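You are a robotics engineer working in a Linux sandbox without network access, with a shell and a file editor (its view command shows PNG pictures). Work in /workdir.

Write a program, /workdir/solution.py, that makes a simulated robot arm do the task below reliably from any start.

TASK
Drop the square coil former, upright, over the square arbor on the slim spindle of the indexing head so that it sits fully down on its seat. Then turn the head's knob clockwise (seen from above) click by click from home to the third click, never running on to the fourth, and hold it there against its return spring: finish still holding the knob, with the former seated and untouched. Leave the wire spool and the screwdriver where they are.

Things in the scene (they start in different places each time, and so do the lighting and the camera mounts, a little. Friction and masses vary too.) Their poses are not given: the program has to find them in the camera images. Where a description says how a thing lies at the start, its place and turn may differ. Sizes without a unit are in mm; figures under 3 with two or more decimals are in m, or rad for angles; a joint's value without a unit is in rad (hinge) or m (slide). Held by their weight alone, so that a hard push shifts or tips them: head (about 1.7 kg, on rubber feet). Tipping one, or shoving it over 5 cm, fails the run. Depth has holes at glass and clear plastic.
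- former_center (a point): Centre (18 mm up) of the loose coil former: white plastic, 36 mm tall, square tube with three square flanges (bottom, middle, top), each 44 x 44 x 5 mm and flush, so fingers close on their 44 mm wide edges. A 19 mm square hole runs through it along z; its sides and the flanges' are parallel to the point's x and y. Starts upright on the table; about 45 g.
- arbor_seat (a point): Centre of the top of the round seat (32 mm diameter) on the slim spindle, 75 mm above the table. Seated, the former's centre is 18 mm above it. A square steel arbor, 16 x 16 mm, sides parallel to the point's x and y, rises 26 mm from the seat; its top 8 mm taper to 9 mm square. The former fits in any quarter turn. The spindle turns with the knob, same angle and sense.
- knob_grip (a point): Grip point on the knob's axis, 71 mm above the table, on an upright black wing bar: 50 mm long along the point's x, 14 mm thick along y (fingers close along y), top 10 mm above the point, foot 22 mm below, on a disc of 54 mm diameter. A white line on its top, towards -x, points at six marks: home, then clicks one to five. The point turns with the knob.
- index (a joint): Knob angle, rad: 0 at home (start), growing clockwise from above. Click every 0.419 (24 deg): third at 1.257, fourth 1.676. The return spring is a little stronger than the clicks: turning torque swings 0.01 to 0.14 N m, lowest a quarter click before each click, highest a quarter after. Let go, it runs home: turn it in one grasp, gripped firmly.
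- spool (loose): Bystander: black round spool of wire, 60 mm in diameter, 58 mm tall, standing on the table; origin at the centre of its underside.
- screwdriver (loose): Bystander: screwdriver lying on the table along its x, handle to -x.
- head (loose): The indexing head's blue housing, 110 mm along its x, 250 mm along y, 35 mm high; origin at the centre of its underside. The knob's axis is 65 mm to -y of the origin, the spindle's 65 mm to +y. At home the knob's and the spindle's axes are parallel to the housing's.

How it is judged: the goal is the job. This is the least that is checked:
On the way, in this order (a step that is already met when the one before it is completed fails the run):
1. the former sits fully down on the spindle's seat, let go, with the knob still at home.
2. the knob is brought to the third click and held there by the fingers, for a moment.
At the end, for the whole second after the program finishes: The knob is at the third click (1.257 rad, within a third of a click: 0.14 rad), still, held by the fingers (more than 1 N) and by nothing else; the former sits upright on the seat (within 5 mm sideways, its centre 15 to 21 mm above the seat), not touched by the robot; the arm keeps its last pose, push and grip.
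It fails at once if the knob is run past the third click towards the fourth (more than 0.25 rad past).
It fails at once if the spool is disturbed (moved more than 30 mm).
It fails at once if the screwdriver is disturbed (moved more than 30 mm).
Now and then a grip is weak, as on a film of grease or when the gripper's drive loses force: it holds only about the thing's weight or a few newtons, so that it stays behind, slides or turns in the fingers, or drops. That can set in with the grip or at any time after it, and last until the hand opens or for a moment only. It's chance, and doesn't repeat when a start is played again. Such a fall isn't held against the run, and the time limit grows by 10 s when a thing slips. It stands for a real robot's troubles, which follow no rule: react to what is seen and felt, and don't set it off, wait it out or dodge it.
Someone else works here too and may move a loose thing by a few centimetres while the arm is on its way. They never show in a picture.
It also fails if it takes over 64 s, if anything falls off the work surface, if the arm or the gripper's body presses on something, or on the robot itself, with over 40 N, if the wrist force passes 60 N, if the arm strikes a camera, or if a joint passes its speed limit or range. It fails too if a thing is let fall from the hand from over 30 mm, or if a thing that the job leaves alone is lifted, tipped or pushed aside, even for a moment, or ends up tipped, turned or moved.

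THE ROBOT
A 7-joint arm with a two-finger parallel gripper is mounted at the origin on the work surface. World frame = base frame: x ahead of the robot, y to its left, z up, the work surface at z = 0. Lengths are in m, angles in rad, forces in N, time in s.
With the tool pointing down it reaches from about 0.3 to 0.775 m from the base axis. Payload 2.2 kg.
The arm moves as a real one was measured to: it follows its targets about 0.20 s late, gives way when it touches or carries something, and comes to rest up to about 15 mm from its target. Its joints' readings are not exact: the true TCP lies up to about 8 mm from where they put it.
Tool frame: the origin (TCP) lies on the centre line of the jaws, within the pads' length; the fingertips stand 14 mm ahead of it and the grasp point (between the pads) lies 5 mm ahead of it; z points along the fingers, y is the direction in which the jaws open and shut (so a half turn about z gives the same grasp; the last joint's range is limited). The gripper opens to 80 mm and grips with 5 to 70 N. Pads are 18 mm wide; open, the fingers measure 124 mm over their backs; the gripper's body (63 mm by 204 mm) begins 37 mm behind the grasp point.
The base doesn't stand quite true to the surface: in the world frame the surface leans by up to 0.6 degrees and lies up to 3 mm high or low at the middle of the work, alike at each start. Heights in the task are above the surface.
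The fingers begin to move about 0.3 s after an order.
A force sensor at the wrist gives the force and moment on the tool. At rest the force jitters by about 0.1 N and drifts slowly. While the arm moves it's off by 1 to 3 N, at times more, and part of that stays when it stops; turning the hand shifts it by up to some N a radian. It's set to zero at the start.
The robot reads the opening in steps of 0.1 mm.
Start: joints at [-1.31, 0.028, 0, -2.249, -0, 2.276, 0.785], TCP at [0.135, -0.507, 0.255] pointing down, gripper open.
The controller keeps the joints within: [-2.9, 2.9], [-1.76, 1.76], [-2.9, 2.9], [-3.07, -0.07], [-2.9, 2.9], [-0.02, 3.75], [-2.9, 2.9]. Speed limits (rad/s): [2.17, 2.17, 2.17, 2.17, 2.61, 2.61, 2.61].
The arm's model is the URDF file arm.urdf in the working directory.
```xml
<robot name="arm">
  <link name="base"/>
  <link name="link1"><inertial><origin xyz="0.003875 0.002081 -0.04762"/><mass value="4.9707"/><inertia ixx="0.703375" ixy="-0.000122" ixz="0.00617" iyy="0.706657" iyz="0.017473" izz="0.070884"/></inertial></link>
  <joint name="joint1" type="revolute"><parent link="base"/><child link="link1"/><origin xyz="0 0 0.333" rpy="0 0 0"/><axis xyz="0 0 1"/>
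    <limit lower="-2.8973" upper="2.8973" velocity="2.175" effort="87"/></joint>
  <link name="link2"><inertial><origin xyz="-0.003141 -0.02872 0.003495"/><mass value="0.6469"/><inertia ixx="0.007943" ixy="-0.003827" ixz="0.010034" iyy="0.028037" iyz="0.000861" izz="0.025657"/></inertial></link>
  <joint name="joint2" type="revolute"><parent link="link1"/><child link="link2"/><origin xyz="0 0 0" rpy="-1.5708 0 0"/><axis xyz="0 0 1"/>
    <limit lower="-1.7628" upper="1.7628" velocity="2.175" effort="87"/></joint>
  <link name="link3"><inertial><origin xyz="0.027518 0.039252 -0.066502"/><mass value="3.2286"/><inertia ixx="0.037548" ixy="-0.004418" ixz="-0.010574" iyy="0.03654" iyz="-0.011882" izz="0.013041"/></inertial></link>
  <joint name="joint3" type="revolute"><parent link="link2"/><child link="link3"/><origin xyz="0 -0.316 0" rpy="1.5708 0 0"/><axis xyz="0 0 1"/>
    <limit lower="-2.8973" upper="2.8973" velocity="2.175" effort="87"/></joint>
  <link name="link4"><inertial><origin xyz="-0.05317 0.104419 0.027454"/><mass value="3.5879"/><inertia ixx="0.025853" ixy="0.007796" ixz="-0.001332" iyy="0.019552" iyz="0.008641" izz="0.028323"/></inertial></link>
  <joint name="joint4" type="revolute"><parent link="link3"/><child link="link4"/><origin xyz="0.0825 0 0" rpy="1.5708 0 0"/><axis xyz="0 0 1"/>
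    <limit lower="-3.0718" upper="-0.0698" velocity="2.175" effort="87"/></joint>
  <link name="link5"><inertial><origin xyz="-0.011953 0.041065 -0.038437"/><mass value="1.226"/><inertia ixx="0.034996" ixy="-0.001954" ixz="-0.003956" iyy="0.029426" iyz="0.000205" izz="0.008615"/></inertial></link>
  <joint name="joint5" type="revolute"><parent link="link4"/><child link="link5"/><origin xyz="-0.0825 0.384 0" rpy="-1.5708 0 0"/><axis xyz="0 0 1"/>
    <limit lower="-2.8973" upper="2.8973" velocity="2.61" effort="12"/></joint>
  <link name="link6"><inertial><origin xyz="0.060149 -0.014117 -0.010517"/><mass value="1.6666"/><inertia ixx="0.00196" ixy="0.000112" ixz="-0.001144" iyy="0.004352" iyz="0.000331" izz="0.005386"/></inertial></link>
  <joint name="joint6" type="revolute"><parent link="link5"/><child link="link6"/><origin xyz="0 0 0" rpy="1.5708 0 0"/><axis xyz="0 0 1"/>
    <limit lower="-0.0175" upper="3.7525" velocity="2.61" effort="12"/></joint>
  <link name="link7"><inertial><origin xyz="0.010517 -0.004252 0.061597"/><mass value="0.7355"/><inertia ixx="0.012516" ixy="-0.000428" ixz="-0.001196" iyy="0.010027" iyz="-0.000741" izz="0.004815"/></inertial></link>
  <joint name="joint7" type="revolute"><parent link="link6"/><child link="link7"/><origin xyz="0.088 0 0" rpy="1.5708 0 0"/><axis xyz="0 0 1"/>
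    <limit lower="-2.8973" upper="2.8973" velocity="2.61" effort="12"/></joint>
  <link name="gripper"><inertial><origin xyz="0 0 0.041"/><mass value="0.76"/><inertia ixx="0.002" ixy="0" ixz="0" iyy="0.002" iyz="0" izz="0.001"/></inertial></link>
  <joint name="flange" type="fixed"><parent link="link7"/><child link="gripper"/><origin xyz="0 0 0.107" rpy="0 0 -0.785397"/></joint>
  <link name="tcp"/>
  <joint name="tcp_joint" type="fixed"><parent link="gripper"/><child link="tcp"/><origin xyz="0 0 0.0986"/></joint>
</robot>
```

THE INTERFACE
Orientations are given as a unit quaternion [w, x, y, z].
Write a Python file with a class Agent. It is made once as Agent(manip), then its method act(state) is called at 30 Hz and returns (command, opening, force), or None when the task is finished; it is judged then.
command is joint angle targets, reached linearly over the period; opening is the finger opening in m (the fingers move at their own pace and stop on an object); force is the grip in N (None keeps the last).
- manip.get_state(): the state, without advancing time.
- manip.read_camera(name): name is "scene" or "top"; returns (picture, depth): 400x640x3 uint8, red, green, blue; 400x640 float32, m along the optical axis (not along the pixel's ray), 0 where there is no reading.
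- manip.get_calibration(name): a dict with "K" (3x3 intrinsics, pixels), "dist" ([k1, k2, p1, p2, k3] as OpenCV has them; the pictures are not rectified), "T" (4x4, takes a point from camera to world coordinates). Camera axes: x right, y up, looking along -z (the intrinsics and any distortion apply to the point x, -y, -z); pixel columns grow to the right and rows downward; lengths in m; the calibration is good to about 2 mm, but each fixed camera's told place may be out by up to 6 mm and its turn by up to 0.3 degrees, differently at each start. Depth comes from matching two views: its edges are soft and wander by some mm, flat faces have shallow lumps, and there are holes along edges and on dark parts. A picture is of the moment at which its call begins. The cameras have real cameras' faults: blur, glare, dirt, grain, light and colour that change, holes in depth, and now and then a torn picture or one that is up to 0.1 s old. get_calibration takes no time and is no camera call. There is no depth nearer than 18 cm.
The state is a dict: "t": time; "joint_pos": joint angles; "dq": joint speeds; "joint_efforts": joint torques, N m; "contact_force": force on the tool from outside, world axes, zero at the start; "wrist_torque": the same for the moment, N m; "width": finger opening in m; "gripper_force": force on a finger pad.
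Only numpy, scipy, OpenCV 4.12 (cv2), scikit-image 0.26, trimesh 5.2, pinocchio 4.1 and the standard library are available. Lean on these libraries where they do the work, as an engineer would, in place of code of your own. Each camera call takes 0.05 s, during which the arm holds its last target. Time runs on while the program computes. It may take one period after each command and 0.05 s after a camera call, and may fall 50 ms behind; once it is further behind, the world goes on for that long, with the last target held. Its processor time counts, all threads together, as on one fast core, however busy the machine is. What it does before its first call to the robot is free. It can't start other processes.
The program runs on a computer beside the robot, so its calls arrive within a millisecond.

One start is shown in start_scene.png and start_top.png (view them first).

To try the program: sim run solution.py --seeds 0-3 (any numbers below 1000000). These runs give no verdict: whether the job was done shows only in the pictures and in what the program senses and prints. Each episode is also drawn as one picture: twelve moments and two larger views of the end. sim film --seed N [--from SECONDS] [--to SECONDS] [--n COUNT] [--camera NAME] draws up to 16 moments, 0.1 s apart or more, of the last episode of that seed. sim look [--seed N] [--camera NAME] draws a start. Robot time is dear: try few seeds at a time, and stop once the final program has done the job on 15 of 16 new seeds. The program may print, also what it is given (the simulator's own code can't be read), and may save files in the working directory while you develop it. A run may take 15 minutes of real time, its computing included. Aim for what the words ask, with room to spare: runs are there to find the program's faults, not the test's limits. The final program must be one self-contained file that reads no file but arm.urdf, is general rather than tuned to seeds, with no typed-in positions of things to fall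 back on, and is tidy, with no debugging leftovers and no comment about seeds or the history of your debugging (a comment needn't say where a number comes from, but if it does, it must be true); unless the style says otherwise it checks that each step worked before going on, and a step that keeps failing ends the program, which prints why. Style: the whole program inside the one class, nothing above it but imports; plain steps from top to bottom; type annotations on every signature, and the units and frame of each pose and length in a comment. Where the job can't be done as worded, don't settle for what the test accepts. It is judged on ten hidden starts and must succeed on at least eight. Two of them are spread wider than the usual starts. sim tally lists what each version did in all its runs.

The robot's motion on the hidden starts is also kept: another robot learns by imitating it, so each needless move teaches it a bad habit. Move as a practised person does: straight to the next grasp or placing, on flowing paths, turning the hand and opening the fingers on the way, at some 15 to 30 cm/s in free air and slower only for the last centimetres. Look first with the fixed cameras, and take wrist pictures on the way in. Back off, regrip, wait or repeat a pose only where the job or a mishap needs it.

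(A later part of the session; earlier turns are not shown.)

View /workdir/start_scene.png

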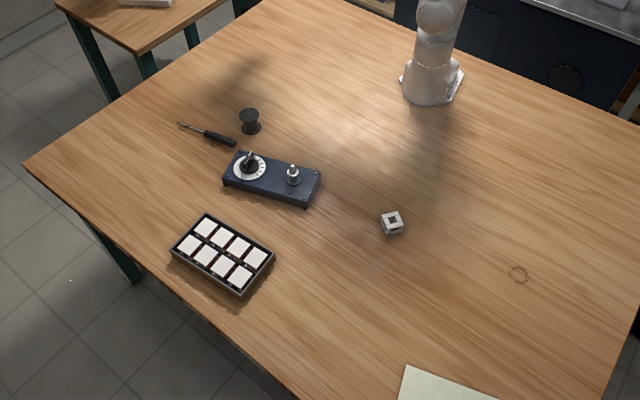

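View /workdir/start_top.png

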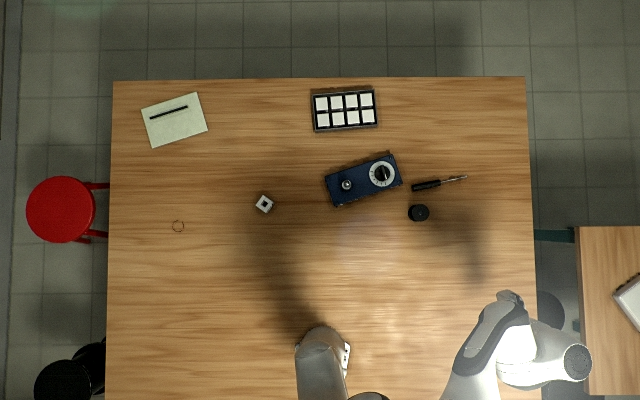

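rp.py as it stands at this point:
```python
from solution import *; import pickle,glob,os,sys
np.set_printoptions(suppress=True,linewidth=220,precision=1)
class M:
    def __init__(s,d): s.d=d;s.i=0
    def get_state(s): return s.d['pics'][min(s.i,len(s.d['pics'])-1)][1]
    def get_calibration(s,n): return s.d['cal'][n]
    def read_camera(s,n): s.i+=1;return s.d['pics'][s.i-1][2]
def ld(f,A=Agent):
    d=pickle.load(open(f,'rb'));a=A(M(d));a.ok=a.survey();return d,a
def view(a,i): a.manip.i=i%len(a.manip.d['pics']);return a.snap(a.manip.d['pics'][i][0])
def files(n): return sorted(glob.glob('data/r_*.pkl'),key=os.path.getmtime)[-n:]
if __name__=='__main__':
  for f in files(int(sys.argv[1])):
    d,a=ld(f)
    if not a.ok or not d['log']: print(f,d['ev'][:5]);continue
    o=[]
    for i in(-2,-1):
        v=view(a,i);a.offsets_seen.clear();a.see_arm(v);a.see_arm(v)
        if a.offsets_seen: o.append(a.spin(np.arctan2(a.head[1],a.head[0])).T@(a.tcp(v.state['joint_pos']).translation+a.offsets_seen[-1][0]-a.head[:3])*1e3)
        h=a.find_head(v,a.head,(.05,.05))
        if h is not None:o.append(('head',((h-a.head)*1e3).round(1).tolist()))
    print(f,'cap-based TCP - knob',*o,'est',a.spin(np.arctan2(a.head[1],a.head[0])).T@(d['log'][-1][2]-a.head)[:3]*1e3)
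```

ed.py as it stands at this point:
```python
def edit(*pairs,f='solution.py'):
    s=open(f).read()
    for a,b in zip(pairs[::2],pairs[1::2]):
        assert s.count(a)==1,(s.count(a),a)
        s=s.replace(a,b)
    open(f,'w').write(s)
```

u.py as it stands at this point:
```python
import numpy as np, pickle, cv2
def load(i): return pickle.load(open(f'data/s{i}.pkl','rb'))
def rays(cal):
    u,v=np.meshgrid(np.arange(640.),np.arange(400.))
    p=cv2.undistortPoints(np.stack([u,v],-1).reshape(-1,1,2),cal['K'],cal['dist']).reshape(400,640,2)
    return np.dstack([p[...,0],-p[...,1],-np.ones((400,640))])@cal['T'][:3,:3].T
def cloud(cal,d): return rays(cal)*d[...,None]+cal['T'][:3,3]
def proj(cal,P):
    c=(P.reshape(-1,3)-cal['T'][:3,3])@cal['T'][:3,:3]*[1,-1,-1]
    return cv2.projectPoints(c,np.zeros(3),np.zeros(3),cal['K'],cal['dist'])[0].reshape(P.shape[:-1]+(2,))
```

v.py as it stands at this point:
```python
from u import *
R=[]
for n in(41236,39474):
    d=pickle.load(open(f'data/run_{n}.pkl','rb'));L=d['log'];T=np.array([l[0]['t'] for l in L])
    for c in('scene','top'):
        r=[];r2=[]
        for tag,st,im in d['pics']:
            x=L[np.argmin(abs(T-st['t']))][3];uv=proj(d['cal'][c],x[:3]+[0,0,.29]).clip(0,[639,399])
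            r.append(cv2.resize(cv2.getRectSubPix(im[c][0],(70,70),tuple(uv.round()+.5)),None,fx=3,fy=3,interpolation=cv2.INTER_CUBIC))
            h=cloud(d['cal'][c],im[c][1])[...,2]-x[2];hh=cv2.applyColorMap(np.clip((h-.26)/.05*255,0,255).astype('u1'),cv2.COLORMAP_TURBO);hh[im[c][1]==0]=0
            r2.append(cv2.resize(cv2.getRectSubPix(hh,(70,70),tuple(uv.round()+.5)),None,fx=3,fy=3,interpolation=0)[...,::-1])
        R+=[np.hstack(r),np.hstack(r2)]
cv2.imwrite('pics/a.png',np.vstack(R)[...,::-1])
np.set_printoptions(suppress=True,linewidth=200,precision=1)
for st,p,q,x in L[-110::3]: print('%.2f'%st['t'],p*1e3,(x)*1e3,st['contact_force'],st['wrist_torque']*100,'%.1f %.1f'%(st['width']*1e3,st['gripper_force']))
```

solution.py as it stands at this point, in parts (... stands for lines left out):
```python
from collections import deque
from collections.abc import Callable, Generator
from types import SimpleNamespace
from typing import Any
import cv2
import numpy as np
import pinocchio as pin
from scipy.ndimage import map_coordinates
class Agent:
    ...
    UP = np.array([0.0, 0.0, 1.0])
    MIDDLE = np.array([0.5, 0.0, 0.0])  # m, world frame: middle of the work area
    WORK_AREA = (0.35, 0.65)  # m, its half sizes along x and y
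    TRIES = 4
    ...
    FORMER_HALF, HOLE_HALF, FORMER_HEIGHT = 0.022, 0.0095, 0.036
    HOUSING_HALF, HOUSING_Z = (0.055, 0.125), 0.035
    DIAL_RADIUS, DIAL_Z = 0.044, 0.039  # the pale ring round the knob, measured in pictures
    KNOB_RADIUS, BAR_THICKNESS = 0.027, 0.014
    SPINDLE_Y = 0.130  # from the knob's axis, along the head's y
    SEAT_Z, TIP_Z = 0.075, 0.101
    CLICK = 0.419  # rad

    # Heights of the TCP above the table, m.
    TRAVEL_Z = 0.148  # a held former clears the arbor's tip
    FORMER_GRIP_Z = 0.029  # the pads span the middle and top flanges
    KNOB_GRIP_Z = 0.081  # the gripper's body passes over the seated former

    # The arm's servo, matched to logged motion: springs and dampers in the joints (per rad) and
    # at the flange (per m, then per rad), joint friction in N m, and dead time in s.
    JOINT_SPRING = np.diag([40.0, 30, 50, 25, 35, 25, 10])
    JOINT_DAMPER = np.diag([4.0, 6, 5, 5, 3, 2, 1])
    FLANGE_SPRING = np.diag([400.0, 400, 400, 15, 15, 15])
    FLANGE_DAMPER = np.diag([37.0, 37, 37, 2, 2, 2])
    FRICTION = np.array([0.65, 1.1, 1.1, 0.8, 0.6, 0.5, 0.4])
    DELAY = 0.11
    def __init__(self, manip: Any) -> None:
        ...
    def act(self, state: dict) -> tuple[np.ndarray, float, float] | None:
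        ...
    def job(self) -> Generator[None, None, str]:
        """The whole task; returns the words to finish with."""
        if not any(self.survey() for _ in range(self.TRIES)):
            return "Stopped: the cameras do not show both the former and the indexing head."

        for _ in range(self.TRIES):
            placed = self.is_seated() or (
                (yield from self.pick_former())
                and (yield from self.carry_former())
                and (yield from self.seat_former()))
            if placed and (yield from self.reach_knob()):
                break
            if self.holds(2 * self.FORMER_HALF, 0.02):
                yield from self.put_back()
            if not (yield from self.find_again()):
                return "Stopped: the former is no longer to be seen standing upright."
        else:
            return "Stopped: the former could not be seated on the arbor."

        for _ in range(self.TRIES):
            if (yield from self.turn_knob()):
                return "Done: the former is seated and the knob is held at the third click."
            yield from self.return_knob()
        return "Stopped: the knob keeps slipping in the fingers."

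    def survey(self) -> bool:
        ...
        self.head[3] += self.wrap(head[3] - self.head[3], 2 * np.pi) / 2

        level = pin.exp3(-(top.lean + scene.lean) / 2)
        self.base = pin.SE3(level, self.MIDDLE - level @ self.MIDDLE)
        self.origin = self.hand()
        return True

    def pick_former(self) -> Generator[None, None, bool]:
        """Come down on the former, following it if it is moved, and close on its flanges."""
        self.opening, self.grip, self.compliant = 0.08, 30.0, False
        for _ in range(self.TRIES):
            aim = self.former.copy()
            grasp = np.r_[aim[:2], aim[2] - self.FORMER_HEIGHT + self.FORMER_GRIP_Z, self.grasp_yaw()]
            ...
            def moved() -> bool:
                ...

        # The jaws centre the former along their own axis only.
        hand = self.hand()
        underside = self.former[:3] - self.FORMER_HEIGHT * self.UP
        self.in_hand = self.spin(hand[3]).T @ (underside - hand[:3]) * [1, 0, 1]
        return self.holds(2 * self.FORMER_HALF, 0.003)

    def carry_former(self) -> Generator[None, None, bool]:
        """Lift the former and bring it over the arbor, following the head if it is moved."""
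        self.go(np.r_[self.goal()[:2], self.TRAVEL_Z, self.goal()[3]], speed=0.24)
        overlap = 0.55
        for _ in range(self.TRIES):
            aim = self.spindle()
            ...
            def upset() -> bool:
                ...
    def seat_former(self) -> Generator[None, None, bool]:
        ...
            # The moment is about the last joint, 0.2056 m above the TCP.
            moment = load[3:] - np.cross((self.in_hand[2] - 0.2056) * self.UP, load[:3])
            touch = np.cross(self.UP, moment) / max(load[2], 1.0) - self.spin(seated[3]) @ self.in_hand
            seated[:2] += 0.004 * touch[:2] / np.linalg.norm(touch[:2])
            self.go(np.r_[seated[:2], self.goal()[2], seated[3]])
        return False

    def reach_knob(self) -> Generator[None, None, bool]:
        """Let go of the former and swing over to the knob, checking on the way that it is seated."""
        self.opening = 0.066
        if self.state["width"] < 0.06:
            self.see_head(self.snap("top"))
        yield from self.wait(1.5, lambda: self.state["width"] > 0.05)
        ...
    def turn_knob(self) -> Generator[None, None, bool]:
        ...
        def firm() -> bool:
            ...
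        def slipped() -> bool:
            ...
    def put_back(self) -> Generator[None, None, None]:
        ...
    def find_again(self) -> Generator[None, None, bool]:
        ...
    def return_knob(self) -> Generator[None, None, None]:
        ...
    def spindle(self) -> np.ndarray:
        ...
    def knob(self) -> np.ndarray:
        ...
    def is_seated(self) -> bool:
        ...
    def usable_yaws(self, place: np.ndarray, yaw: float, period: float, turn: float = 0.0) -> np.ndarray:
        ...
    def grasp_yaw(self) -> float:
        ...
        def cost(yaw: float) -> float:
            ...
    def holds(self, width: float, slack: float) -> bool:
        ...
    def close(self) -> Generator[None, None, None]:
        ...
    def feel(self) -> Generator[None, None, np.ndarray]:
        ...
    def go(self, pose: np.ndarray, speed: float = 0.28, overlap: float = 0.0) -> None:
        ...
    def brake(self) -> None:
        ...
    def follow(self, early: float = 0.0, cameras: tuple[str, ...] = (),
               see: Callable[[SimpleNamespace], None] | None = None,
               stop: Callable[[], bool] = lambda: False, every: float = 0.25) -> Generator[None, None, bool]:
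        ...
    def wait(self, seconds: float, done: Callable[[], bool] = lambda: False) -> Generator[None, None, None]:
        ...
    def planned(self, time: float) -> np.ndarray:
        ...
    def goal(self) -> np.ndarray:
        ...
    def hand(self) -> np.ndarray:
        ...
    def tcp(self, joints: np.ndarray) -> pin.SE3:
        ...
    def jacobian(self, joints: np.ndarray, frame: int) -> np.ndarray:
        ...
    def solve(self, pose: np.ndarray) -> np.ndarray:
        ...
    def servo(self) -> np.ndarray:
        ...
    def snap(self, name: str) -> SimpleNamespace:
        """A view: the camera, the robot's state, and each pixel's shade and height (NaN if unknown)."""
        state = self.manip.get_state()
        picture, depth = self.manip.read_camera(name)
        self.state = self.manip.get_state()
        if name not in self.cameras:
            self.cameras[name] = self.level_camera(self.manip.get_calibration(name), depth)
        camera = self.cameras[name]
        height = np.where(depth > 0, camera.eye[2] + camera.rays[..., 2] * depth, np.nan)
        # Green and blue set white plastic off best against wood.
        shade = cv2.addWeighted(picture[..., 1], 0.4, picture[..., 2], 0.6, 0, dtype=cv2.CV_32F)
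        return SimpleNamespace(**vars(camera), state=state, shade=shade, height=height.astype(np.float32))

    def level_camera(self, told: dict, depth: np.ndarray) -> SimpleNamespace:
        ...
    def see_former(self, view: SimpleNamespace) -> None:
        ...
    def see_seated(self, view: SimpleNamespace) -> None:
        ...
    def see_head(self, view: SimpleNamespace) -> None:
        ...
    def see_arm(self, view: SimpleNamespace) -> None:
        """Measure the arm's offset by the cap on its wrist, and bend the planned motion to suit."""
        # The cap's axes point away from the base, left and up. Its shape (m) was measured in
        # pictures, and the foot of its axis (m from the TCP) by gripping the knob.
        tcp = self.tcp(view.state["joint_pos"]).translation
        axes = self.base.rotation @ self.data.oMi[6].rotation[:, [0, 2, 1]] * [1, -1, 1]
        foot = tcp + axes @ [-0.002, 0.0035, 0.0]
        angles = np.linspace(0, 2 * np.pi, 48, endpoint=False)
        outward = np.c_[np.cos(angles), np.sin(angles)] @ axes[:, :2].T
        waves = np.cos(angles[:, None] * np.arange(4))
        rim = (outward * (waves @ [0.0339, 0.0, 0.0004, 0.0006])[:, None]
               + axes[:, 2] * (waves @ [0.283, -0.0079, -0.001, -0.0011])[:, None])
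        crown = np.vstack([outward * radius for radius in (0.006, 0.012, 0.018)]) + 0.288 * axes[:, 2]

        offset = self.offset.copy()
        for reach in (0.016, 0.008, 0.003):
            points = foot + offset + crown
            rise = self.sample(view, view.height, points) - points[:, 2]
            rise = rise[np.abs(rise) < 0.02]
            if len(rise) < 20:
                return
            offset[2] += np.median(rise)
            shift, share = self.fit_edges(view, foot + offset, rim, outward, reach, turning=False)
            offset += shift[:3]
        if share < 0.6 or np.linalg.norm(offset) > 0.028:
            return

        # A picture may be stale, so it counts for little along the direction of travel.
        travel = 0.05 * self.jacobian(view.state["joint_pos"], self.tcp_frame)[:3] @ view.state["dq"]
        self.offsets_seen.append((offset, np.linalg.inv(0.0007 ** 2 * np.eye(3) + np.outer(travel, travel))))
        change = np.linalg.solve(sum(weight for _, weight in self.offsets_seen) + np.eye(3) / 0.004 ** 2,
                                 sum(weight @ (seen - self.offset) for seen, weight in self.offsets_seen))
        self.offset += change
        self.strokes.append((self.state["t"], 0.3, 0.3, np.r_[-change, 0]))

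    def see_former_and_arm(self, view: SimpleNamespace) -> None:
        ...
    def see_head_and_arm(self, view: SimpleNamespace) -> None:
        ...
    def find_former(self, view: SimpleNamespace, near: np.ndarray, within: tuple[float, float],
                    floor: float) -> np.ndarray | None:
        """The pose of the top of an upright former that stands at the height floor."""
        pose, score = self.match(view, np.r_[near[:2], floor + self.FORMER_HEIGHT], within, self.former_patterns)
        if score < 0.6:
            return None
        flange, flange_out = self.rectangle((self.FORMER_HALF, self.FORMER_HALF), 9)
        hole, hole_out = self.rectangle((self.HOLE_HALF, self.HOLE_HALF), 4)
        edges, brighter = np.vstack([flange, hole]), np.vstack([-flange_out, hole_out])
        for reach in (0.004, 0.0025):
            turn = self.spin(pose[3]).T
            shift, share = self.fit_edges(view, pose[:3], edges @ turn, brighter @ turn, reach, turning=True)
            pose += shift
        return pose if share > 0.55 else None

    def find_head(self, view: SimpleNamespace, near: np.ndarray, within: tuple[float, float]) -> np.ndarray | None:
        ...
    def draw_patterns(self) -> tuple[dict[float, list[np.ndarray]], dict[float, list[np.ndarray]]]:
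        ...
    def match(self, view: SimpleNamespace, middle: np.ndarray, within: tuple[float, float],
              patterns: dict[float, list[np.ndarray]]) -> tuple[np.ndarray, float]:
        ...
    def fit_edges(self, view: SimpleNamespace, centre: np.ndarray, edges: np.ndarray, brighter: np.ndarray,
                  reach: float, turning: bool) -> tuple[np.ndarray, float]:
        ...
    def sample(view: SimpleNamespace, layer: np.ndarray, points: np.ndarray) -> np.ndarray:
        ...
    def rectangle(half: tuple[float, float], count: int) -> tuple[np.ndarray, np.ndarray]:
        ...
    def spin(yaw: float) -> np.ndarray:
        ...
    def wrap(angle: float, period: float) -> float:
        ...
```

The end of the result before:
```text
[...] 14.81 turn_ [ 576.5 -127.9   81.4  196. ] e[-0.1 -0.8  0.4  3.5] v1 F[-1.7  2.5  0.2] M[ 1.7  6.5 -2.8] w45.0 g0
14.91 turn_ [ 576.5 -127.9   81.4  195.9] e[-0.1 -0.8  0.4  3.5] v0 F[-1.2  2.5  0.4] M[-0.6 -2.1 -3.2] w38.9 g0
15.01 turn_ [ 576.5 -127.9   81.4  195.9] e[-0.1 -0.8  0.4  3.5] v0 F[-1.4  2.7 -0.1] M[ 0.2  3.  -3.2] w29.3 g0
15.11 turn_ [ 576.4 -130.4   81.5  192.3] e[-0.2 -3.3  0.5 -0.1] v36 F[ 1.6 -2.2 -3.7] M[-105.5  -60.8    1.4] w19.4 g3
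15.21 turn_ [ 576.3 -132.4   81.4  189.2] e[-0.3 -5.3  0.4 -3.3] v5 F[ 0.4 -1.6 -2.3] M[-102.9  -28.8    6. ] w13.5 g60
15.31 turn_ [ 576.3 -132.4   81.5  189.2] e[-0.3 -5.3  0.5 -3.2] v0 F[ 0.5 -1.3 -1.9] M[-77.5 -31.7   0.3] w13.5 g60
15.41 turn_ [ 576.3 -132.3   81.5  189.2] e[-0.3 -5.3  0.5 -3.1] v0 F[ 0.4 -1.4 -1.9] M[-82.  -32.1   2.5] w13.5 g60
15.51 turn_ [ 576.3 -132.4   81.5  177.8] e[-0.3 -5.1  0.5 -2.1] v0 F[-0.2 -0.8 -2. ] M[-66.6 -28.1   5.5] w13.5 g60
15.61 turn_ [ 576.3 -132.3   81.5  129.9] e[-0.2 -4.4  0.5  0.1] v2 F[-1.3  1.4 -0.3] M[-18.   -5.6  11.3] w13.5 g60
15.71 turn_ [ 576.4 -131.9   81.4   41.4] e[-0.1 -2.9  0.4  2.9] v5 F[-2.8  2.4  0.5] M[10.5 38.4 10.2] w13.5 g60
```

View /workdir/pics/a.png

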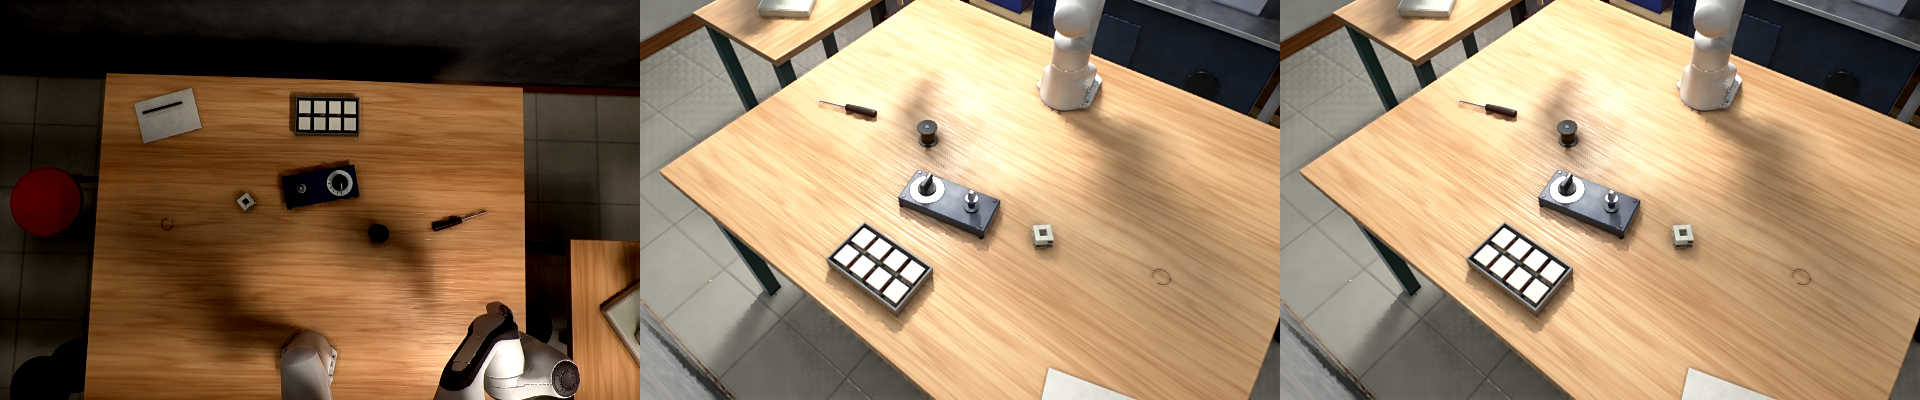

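```bash
cd /workdir; sed -i 's/axes @ \[-0.002, 0.0035, 0.0\]/axes @ [0.0, 0.0, 0.0]/' solution.py; cat > ov.py <<'E'
from rp import *
import itertools
def px(v,P): return cv2.projectPoints((P-v.eye)@v.axes,np.zeros(3),np.zeros(3),v.K,v.dist)[0][:,0]
def box(im,v,T,c,h,o,Z,col):
    C=np.array(list(itertools.product([-1,1],repeat=3)));uv=(px(v,(C*h+c)@T.rotation.T+T.translation)-o+.5)*Z-.5
    for i,j in itertools.combinations(range(8),2):
        if (C[i]!=C[j]).sum()==1: cv2.line(im,tuple((uv[i]*16).astype(int)),tuple((uv[j]*16).astype(int)),col,1,cv2.LINE_AA,4)
R=[]
for f in files(12):
    d,a=ld(f)
    if not a.ok or not d['log']: continue
    T=np.array([l[0]['t'] for l in d['log']]);r=[]
    for ph,k in(('pick_former',-1),('carry_former',0),('reach_knob',-1)):
        I=[i for i,p in enumerate(d['pics']) if p[0]=='scene' and d['log'][np.argmin(abs(T-p[1]['t']))][4]==ph]
        v=view(a,I[k]);a.offsets_seen.clear();a.see_arm(v);a.see_arm(v);off=a.offsets_seen[-1][0] if a.offsets_seen else a.offset
        X=a.tcp(v.state['joint_pos']);X.translation+=off;o=px(v,X.translation[None])[0].round().astype(int)-[26,18];Z=6
        im=cv2.resize(d['pics'][I[k]][2][0][o[1]:o[1]+42,o[0]:o[0]+52],None,fx=Z,fy=Z,interpolation=cv2.INTER_CUBIC)
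        w=v.state['width']/2;col=(0,255,0) if a.offsets_seen else (255,0,0)
        if ph=='carry_former': box(im,v,X,[0,0,.029-.018],[.022,.022,.018],o,Z,col)
        else:
            for s in(-1,1): box(im,v,X,[0,s*(w+.006),.005],[.009,.006,.009],o,Z,col)
        cv2.putText(im,f[7:13],(2,12),0,.5,(255,255,0));r.append(im)
    R.append(np.hstack(r))
R+=[R[0]*0]*(len(R)%2)
cv2.imwrite('pics/a.png',np.vstack([np.hstack(R[i:i+2]) for i in range(0,len(R),2)])[...,::-1])
E
python ov.py
```

View /workdir/pics/a.png

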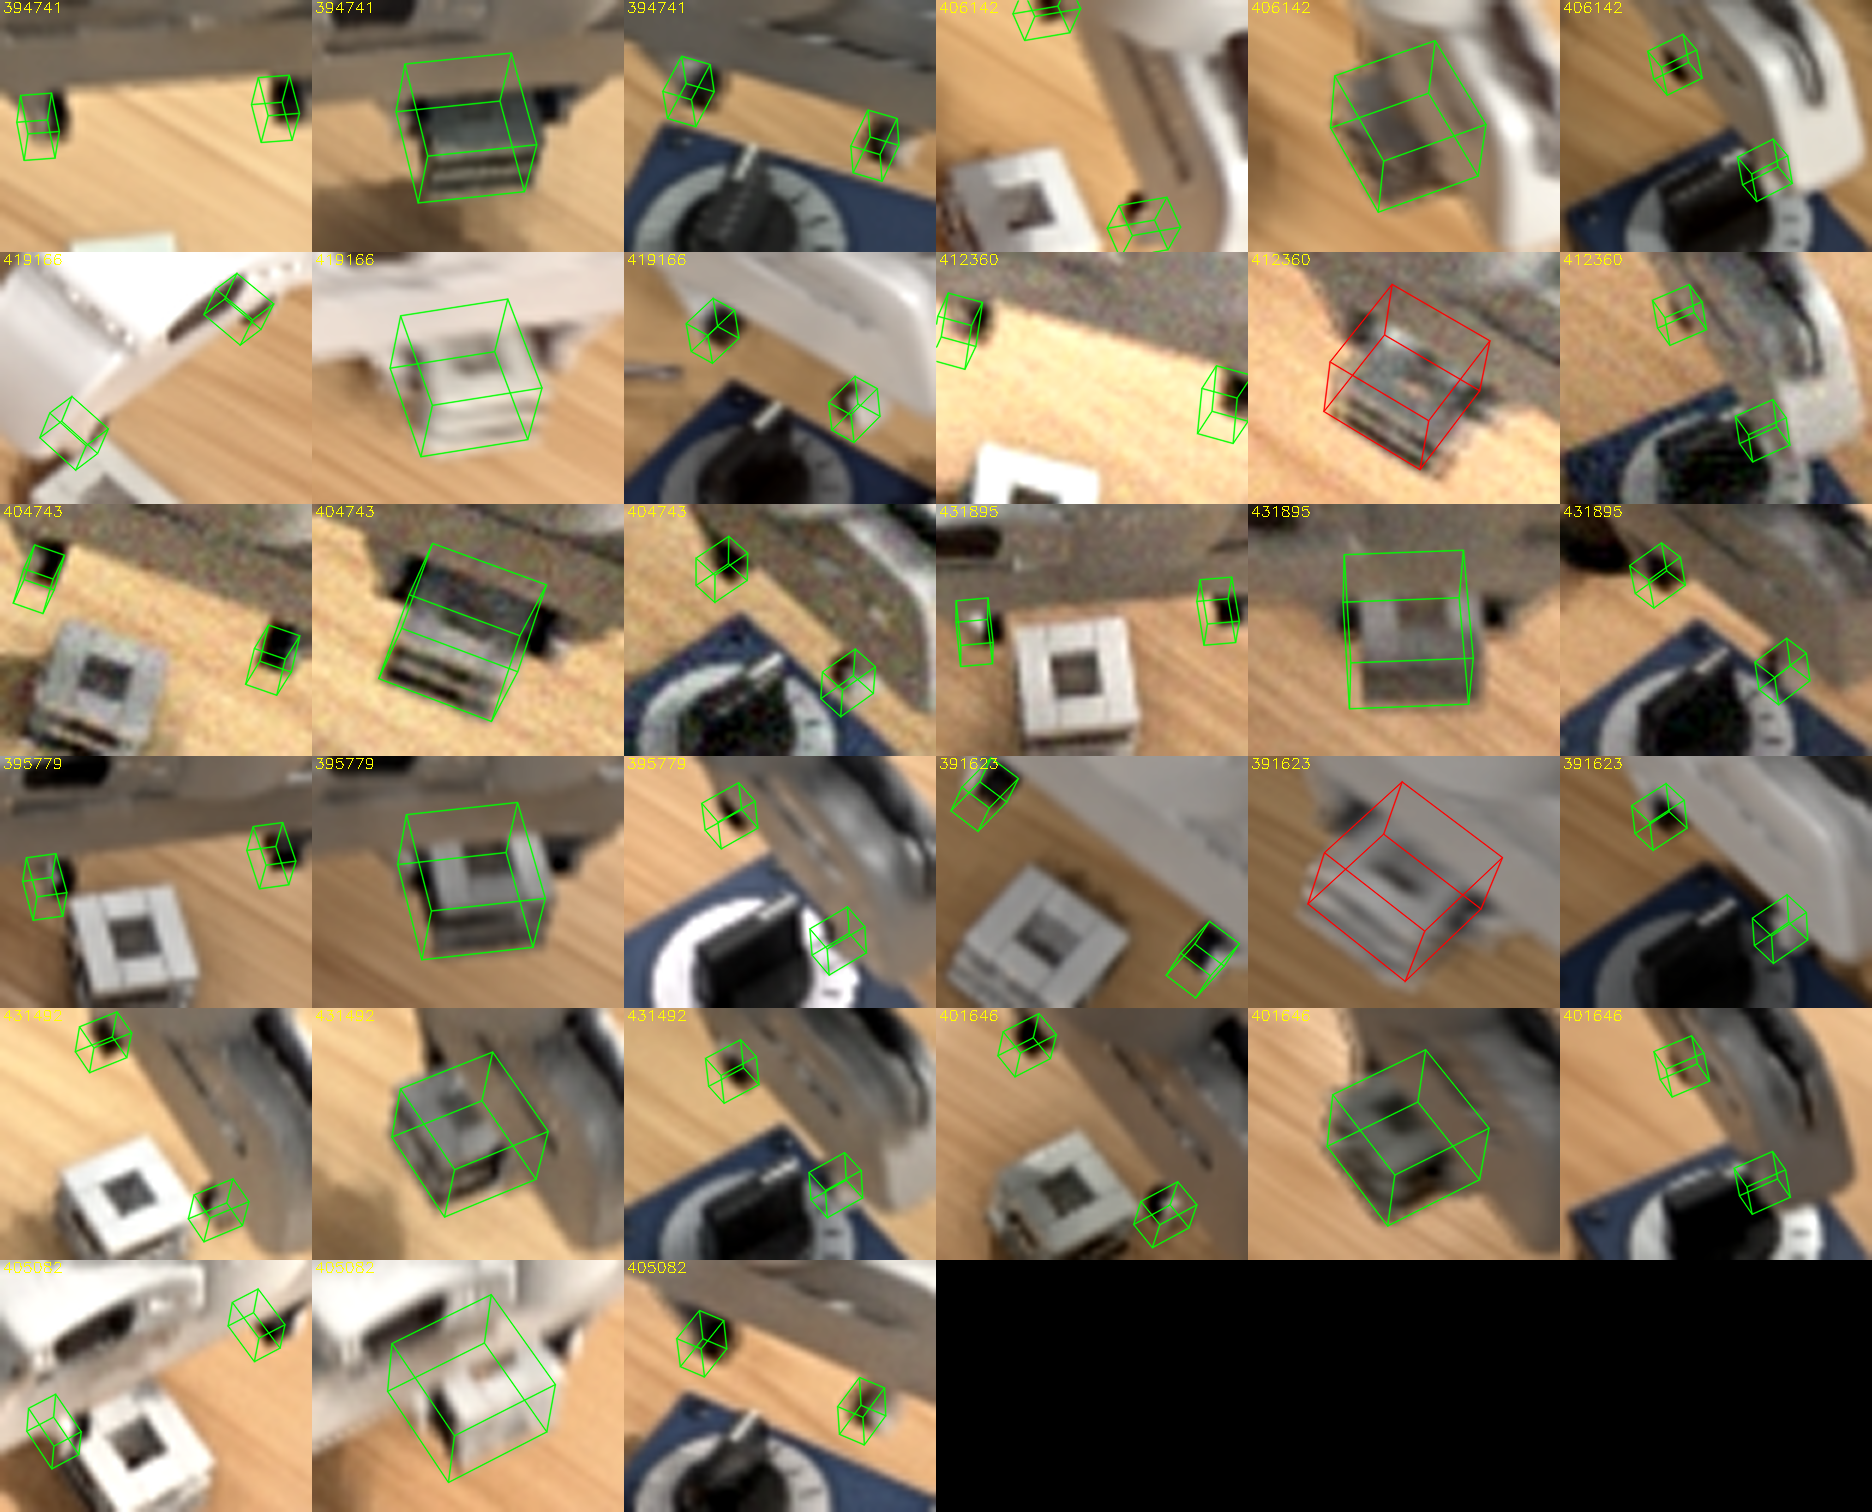

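```bash
cd /workdir; cat > caltail.py <<'E'

np.set_printoptions(suppress=True,linewidth=200,precision=1)
class Agent(Agent):
    def job(s):
        s.survey()
        yield from s.pick_former()
        H=[]
        for k in range(2):
            for c in('top','scene')*2: s.see_arm(s.snap(c)); yield
            H.append(s.hand()); s.opening=.08; yield from s.wait(.7)
            if k==0:
                g=s.goal();g[3]+=np.pi/2*(1 if g[3]<.5 else -1);s.go(g);yield from s.follow();yield from s.close()
        g=s.goal();s.go(g+[0,0,.05,0]);p=np.r_[g[:2]-[.13,0],.035,g[3]];s.go(p+[0,0,.04,0],overlap=.2);s.go(p,overlap=.2);yield from s.follow(.8);s.opening=.01;yield from s.follow(-.1)
        v=s.snap('scene');f=s.find_former(v,s.former,(.04,.04),0)
        for c in('top','scene')*2: s.see_arm(s.snap(c)); yield
        s.compliant=True;f0=s.state['contact_force'][2];s.go(p-[0,0,.035,0],speed=.025);yield from s.follow(stop=lambda:s.state['contact_force'][2]>f0+3.5)
        Y=np.array([s.spin(h[3])[:2,1] for h in H]);e=np.linalg.solve(Y,[y@(h-f)[:2] for y,h in zip(Y,H)])
        return 'foot %s touch z %.1f offset %s'%(s.spin(np.arctan2(f[1],f[0]))[:2,:2].T@e*1e3,s.hand()[2]*1e3,s.offset*1e3)
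E
cat solution.py caltail.py > cal.py; sim run cal.py --seeds 1,4,5,7,10 | grep -v drawn
```

```text
seed 1: ran (15.01 s, 0.21 s of it while the program computed)
  peaks (forces smoothed over 0.04 s; joint_speed as a share of its limit): {'wrist_N': 12.23, 'joint_speed': 0.46}
  printed:
    foot [ 2.6 -2.8] touch z 8.3 offset [-4.5  9.6 -4.6]
seed 4: ran (15.17 s, 0.19 s of it while the program computed)
  peaks (forces smoothed over 0.04 s; joint_speed as a share of its limit): {'wrist_N': 10.5, 'joint_speed': 0.47}
  printed:
    foot [ 4.2 -3.3] touch z 8.1 offset [-2.5  1.6 -5.5]
seed 5: ran (15.31 s, 0.19 s of it while the program computed)
  peaks (forces smoothed over 0.04 s; joint_speed as a share of its limit): {'wrist_N': 11.64, 'joint_speed': 0.51}
  printed:
    foot [ 6.1 -2. ] touch z 8.3 offset [ 0.6  3.1 -5.5]
seed 7: ran (15.58 s, 0.2 s of it while the program computed)
  peaks (forces smoothed over 0.04 s; joint_speed as a share of its limit): {'wrist_N': 9.01, 'joint_speed': 0.46}
  printed:
    foot [ 2.9 -3.6] touch z 8.1 offset [-3.1 -0.9 -6.2]
seed 10: ran (14.77 s, 0.17 s of it while the program computed)
  peaks (forces smoothed over 0.04 s; joint_speed as a share of its limit): {'wrist_N': 13.06, 'joint_speed': 0.47}
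  printed:
    foot [ 4.2 -4.2] touch z 8.7 offset [ 0.6  1.3 -4.6]
5 run
```

```bash
cd /workdir; python - <<'E'
from ed import edit
edit('axes @ [0.0, 0.0, 0.0]','axes @ [0.004, -0.0032, -0.0057]',
"pictures, and the foot of its axis (m from the TCP) by gripping the knob.","pictures, and the foot of its axis (m from the TCP) by gripping and touching things.",
'TRAVEL_Z = 0.148','TRAVEL_Z = 0.152','FORMER_GRIP_Z = 0.029','FORMER_GRIP_Z = 0.030','KNOB_GRIP_Z = 0.081','KNOB_GRIP_Z = 0.083',
'''        # Green and blue set white plastic off best against wood.
        shade = cv2.addWeighted(picture[..., 1], 0.4, picture[..., 2], 0.6, 0, dtype=cv2.CV_32F)
        return SimpleNamespace(**vars(camera), state=state, shade=shade, height=height.astype(np.float32))
''','''        red, green, blue = cv2.split(np.float32(picture))
        return SimpleNamespace(**vars(camera), state=state, height=np.float32(height),
                               shade=0.4 * green + 0.6 * blue, pallor=KK[0] * blue - KK[1] * red)
''',
'''"""A view: the camera, the robot's state, and each pixel's shade and height (NaN if unknown)."""''',
'''"""A view: the camera, the robot's state, and three layers of pixels: height (NaN if unknown),
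        shade, and pallor, in which white plastic stands out from wood even where it is in shadow."""''',
'''        pose, score = self.match(view, np.r_[near[:2], floor + self.FORMER_HEIGHT], within, self.former_patterns)
''','''        middle = np.r_[near[:2], floor + self.FORMER_HEIGHT]
        view = SimpleNamespace(**{**vars(view), "shade": view.pallor})
        pose, score = self.match(view, middle, within, self.former_patterns)
''')
E
cat > tf.py <<'E'
from rp import *; import solution
class A(Agent):
    def match(s,*a): r=super().match(*a);s.sc=r[1];s.sh=0;return r
    def fit_edges(s,*a,**k): r=super().fit_edges(*a,**k);s.sh=r[1];return r
for f in files(12):
  for KK in((1,0),(1.6,.6),(2,1)):
    solution.KK=KK;d,a=ld(f,A);o=[];P=[]
    for i in(0,1):
        P.append(a.find_former(view(a,i),a.MIDDLE,a.WORK_AREA,0));o.append('%.2f/%.2f'%(a.sc,a.sh))
    if a.ok and d['log']:
        for i in(-3,-2,-1):
            p=a.find_former(view(a,i),a.spindle(),(.06,.06),.075);o.append('%.2f/%.2f'%(a.sc,a.sh))
    print(f[7:13],KK,a.ok,*o,((P[0]-P[1])[:2]*1e3,round(a.wrap(P[0][3]-P[1][3],np.pi/2)*1e3)) if a.ok else '')
E
python tf.py
```

```text
394741 (1, 0) True 0.81/0.96 0.80/0.92 0.79/0.96 0.81/1.00 0.23/0.00 (array([ 0.1, -0.1]), 6)
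394741 (1.6, 0.6) True 0.83/0.96 0.85/0.96 0.79/0.94 0.81/1.00 0.23/0.00 (array([ 0.1, -0.1]), 6)
394741 (2, 1) True 0.84/0.96 0.85/0.98 0.77/0.98 0.79/1.00 0.26/0.00 (array([ 0.1, -0.1]), 2)
406142 (1, 0) True 0.85/0.96 0.83/1.00 0.75/0.81 0.74/0.67 0.68/0.58 (array([0., 0.]), -12)
406142 (1.6, 0.6) True 0.86/0.96 0.84/1.00 0.74/0.85 0.75/0.69 0.68/0.58 (array([-0.1,  0. ]), -11)
406142 (2, 1) True 0.86/0.96 0.84/1.00 0.73/0.85 0.74/0.71 0.67/0.58 (array([-0. ,  0.1]), -2)
419166 (1, 0) True 0.84/0.98 0.85/1.00 0.72/0.85 0.76/0.90 0.29/0.00 (array([ 0.5, -2.4]), -1)
419166 (1.6, 0.6) True 0.87/1.00 0.86/1.00 0.73/0.81 0.77/0.88 0.28/0.00 (array([ 0.5, -2.3]), -2)
419166 (2, 1) True 0.88/0.96 0.85/1.00 0.73/0.79 0.77/0.90 0.26/0.00 (array([ 0.5, -2.4]), -3)
412360 (1, 0) True 0.85/0.98 0.82/1.00 0.73/0.94 0.74/0.83 0.83/0.98 (array([0. , 0.5]), 3)
412360 (1.6, 0.6) True 0.87/0.98 0.85/1.00 0.74/0.96 0.74/0.85 0.82/0.98 (array([0. , 0.5]), 2)
412360 (2, 1) True 0.87/0.98 0.86/1.00 0.73/1.00 0.73/0.83 0.82/0.98 (array([-0. ,  0.5]), -2)
404743 (1, 0) True 0.78/0.92 0.84/0.94 0.75/1.00 0.79/0.98 0.79/0.69 (array([-0.2,  0.7]), 22)
404743 (1.6, 0.6) True 0.84/0.88 0.87/0.94 0.77/0.98 0.80/0.98 0.77/0.63 (array([-0.3,  0.6]), 21)
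404743 (2, 1) True 0.86/0.85 0.88/0.96 0.76/0.96 0.79/0.98 0.76/0.60 (array([-0.3,  0.6]), 13)
431895 (1, 0) True 0.86/1.00 0.81/1.00 0.74/0.85 0.76/0.98 0.53/0.00 (array([0.6, 1.8]), -3)
431895 (1.6, 0.6) True 0.86/0.98 0.83/1.00 0.76/0.87 0.76/1.00 0.52/0.00 (array([0.6, 1.9]), 0)
431895 (2, 1) True 0.85/0.98 0.84/1.00 0.74/0.92 0.75/1.00 0.52/0.00 (array([0.5, 2. ]), 3)
395779 (1, 0) True 0.84/0.85 0.84/1.00 0.80/0.92 0.81/0.90 0.86/0.94 (array([ 0.1, -0.2]), -1)
395779 (1.6, 0.6) True 0.85/0.88 0.86/1.00 0.77/0.92 0.80/0.88 0.86/0.94 (array([ 0. , -0.2]), -3)
395779 (2, 1) True 0.85/0.87 0.86/1.00 0.74/0.94 0.78/0.88 0.85/0.92 (array([ 0.1, -0.1]), -9)
391623 (1, 0) True 0.87/0.96 0.86/1.00 0.76/0.94 0.75/0.88 0.81/0.96 (array([-0., -0.]), -29)
391623 (1.6, 0.6) True 0.88/0.96 0.85/1.00 0.74/0.96 0.74/0.88 0.80/0.96 (array([-0. , -0.1]), -29)
391623 (2, 1) True 0.88/0.94 0.84/1.00 0.73/0.96 0.73/0.88 0.79/0.96 (array([-0. , -0.1]), -29)
426716 (1, 0) False 0.88/1.00 0.82/0.98 
426716 (1.6, 0.6) False 0.88/1.00 0.85/1.00 
426716 (2, 1) False 0.87/0.98 0.86/1.00 
431492 (1, 0) True 0.85/0.96 0.84/1.00 0.75/0.96 0.77/0.96 0.84/0.83 (array([ 0.2, -1.1]), -7)
431492 (1.6, 0.6) True 0.88/0.98 0.87/1.00 0.76/0.96 0.77/0.96 0.82/0.83 (array([ 0.2, -1.1]), -3)
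431492 (2, 1) True 0.88/1.00 0.87/1.00 0.75/0.98 0.76/0.96 0.81/0.83 (array([ 0.2, -1.1]), -4)
401646 (1, 0) True 0.83/0.85 0.81/0.92 0.79/0.96 0.74/0.92 0.71/0.75 (array([ 0.3, -1.2]), 13)
401646 (1.6, 0.6) True 0.85/0.83 0.83/0.92 0.78/0.96 0.73/0.90 0.70/0.77 (array([ 0.3, -1.3]), 3)
401646 (2, 1) True 0.85/0.83 0.83/0.96 0.76/0.94 0.72/0.94 0.68/0.77 (array([ 0.3, -1.4]), -1)
405082 (1, 0) True 0.83/0.56 0.87/0.98 0.74/0.85 0.73/0.81 0.24/0.00 (array([-0.2, -0.9]), 33)
405082 (1.6, 0.6) True 0.85/0.60 0.88/0.98 0.76/0.87 0.75/0.81 0.27/0.00 (array([-0.3, -0.8]), 28)
405082 (2, 1) True 0.86/0.63 0.87/0.98 0.75/0.88 0.74/0.85 0.28/0.00 (array([-0.2, -0.8]), 29)
```

```bash
cd /workdir; sed -i 's/KK\[0\] \* blue - KK\[1\] \* red/1.6 * blue - 0.6 * red/' solution.py; cat > th.py <<'E'
from rp import *
from u import proj
class A(Agent):
    def fit_edges(s,*a,**k): r=super().fit_edges(*a,**k);print('%.2f'%r[1],end=' ');return r
R=[]
for f in files(12):
    d,a=ld(f,A);print(f[7:13],a.ok)
    if f[7:13] in('426716','405082'):
        R.append(np.hstack([cv2.resize(cv2.getRectSubPix(d['pics'][i][2][0],(w,80),tuple(proj(d['cal'][c],p[:3]).round()+.5)),None,fx=5,fy=5,interpolation=cv2.INTER_CUBIC) for i,c in enumerate(('top','scene')) for p,w in(((a.head[:3]+a.spindle())/2,120),(a.former,40))]))
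cv2.imwrite('pics/a.png',np.vstack(R)[...,::-1])
E
python th.py
```

View /workdir/pics/a.png

```text
0.94 0.96 1.00 0.98 0.56 0.61 0.69 1.00 0.98 0.94 0.94 0.80 0.89 0.90 394741 True
0.94 0.96 0.95 0.85 0.44 0.47 0.45 1.00 1.00 0.83 0.81 1.00 1.00 1.00 406142 True
0.98 1.00 0.98 0.97 0.52 0.52 0.53 0.98 1.00 0.88 0.86 1.00 1.00 0.97 419166 True
0.98 0.98 1.00 0.98 0.51 0.51 0.53 1.00 1.00 0.93 0.92 1.00 1.00 1.00 412360 True
0.92 0.88 1.00 0.98 0.67 0.70 0.70 0.94 0.92 0.93 0.93 0.93 0.92 0.92 404743 True
0.98 0.98 1.00 0.98 0.61 0.61 0.62 1.00 1.00 0.92 0.91 0.99 0.99 0.99 431895 True
0.88 0.88 0.98 0.93 0.47 0.52 0.50 1.00 1.00 0.95 0.95 0.94 0.91 0.96 395779 True
0.94 0.96 1.00 0.93 0.51 0.52 0.52 1.00 1.00 0.92 0.90 0.58 0.55 0.73 391623 True
0.98 1.00 1.00 0.97 0.45 0.45 0.45 0.98 1.00 0.40 0.33 426716 False
Traceback (most recent call last):
  File "/workdir/th.py", line 9, in <module>
    R.append(np.hstack([cv2.resize(cv2.getRectSubPix(d['pics'][i][2][0],(w,80),tuple(proj(d['cal'][c],p[:3]).round()+.5)),None,fx=5,fy=5,interpolation=cv2.INTER_CUBIC) for i,c in enumerate(('top','scene')) for p,w in(((a.head[:3]+a.spindle())/2,120),(a.former,40))]))
                                                                                                                                                                                                                           ~~~~~~^^^^
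TypeError: 'NoneType' object is not subscriptable
```

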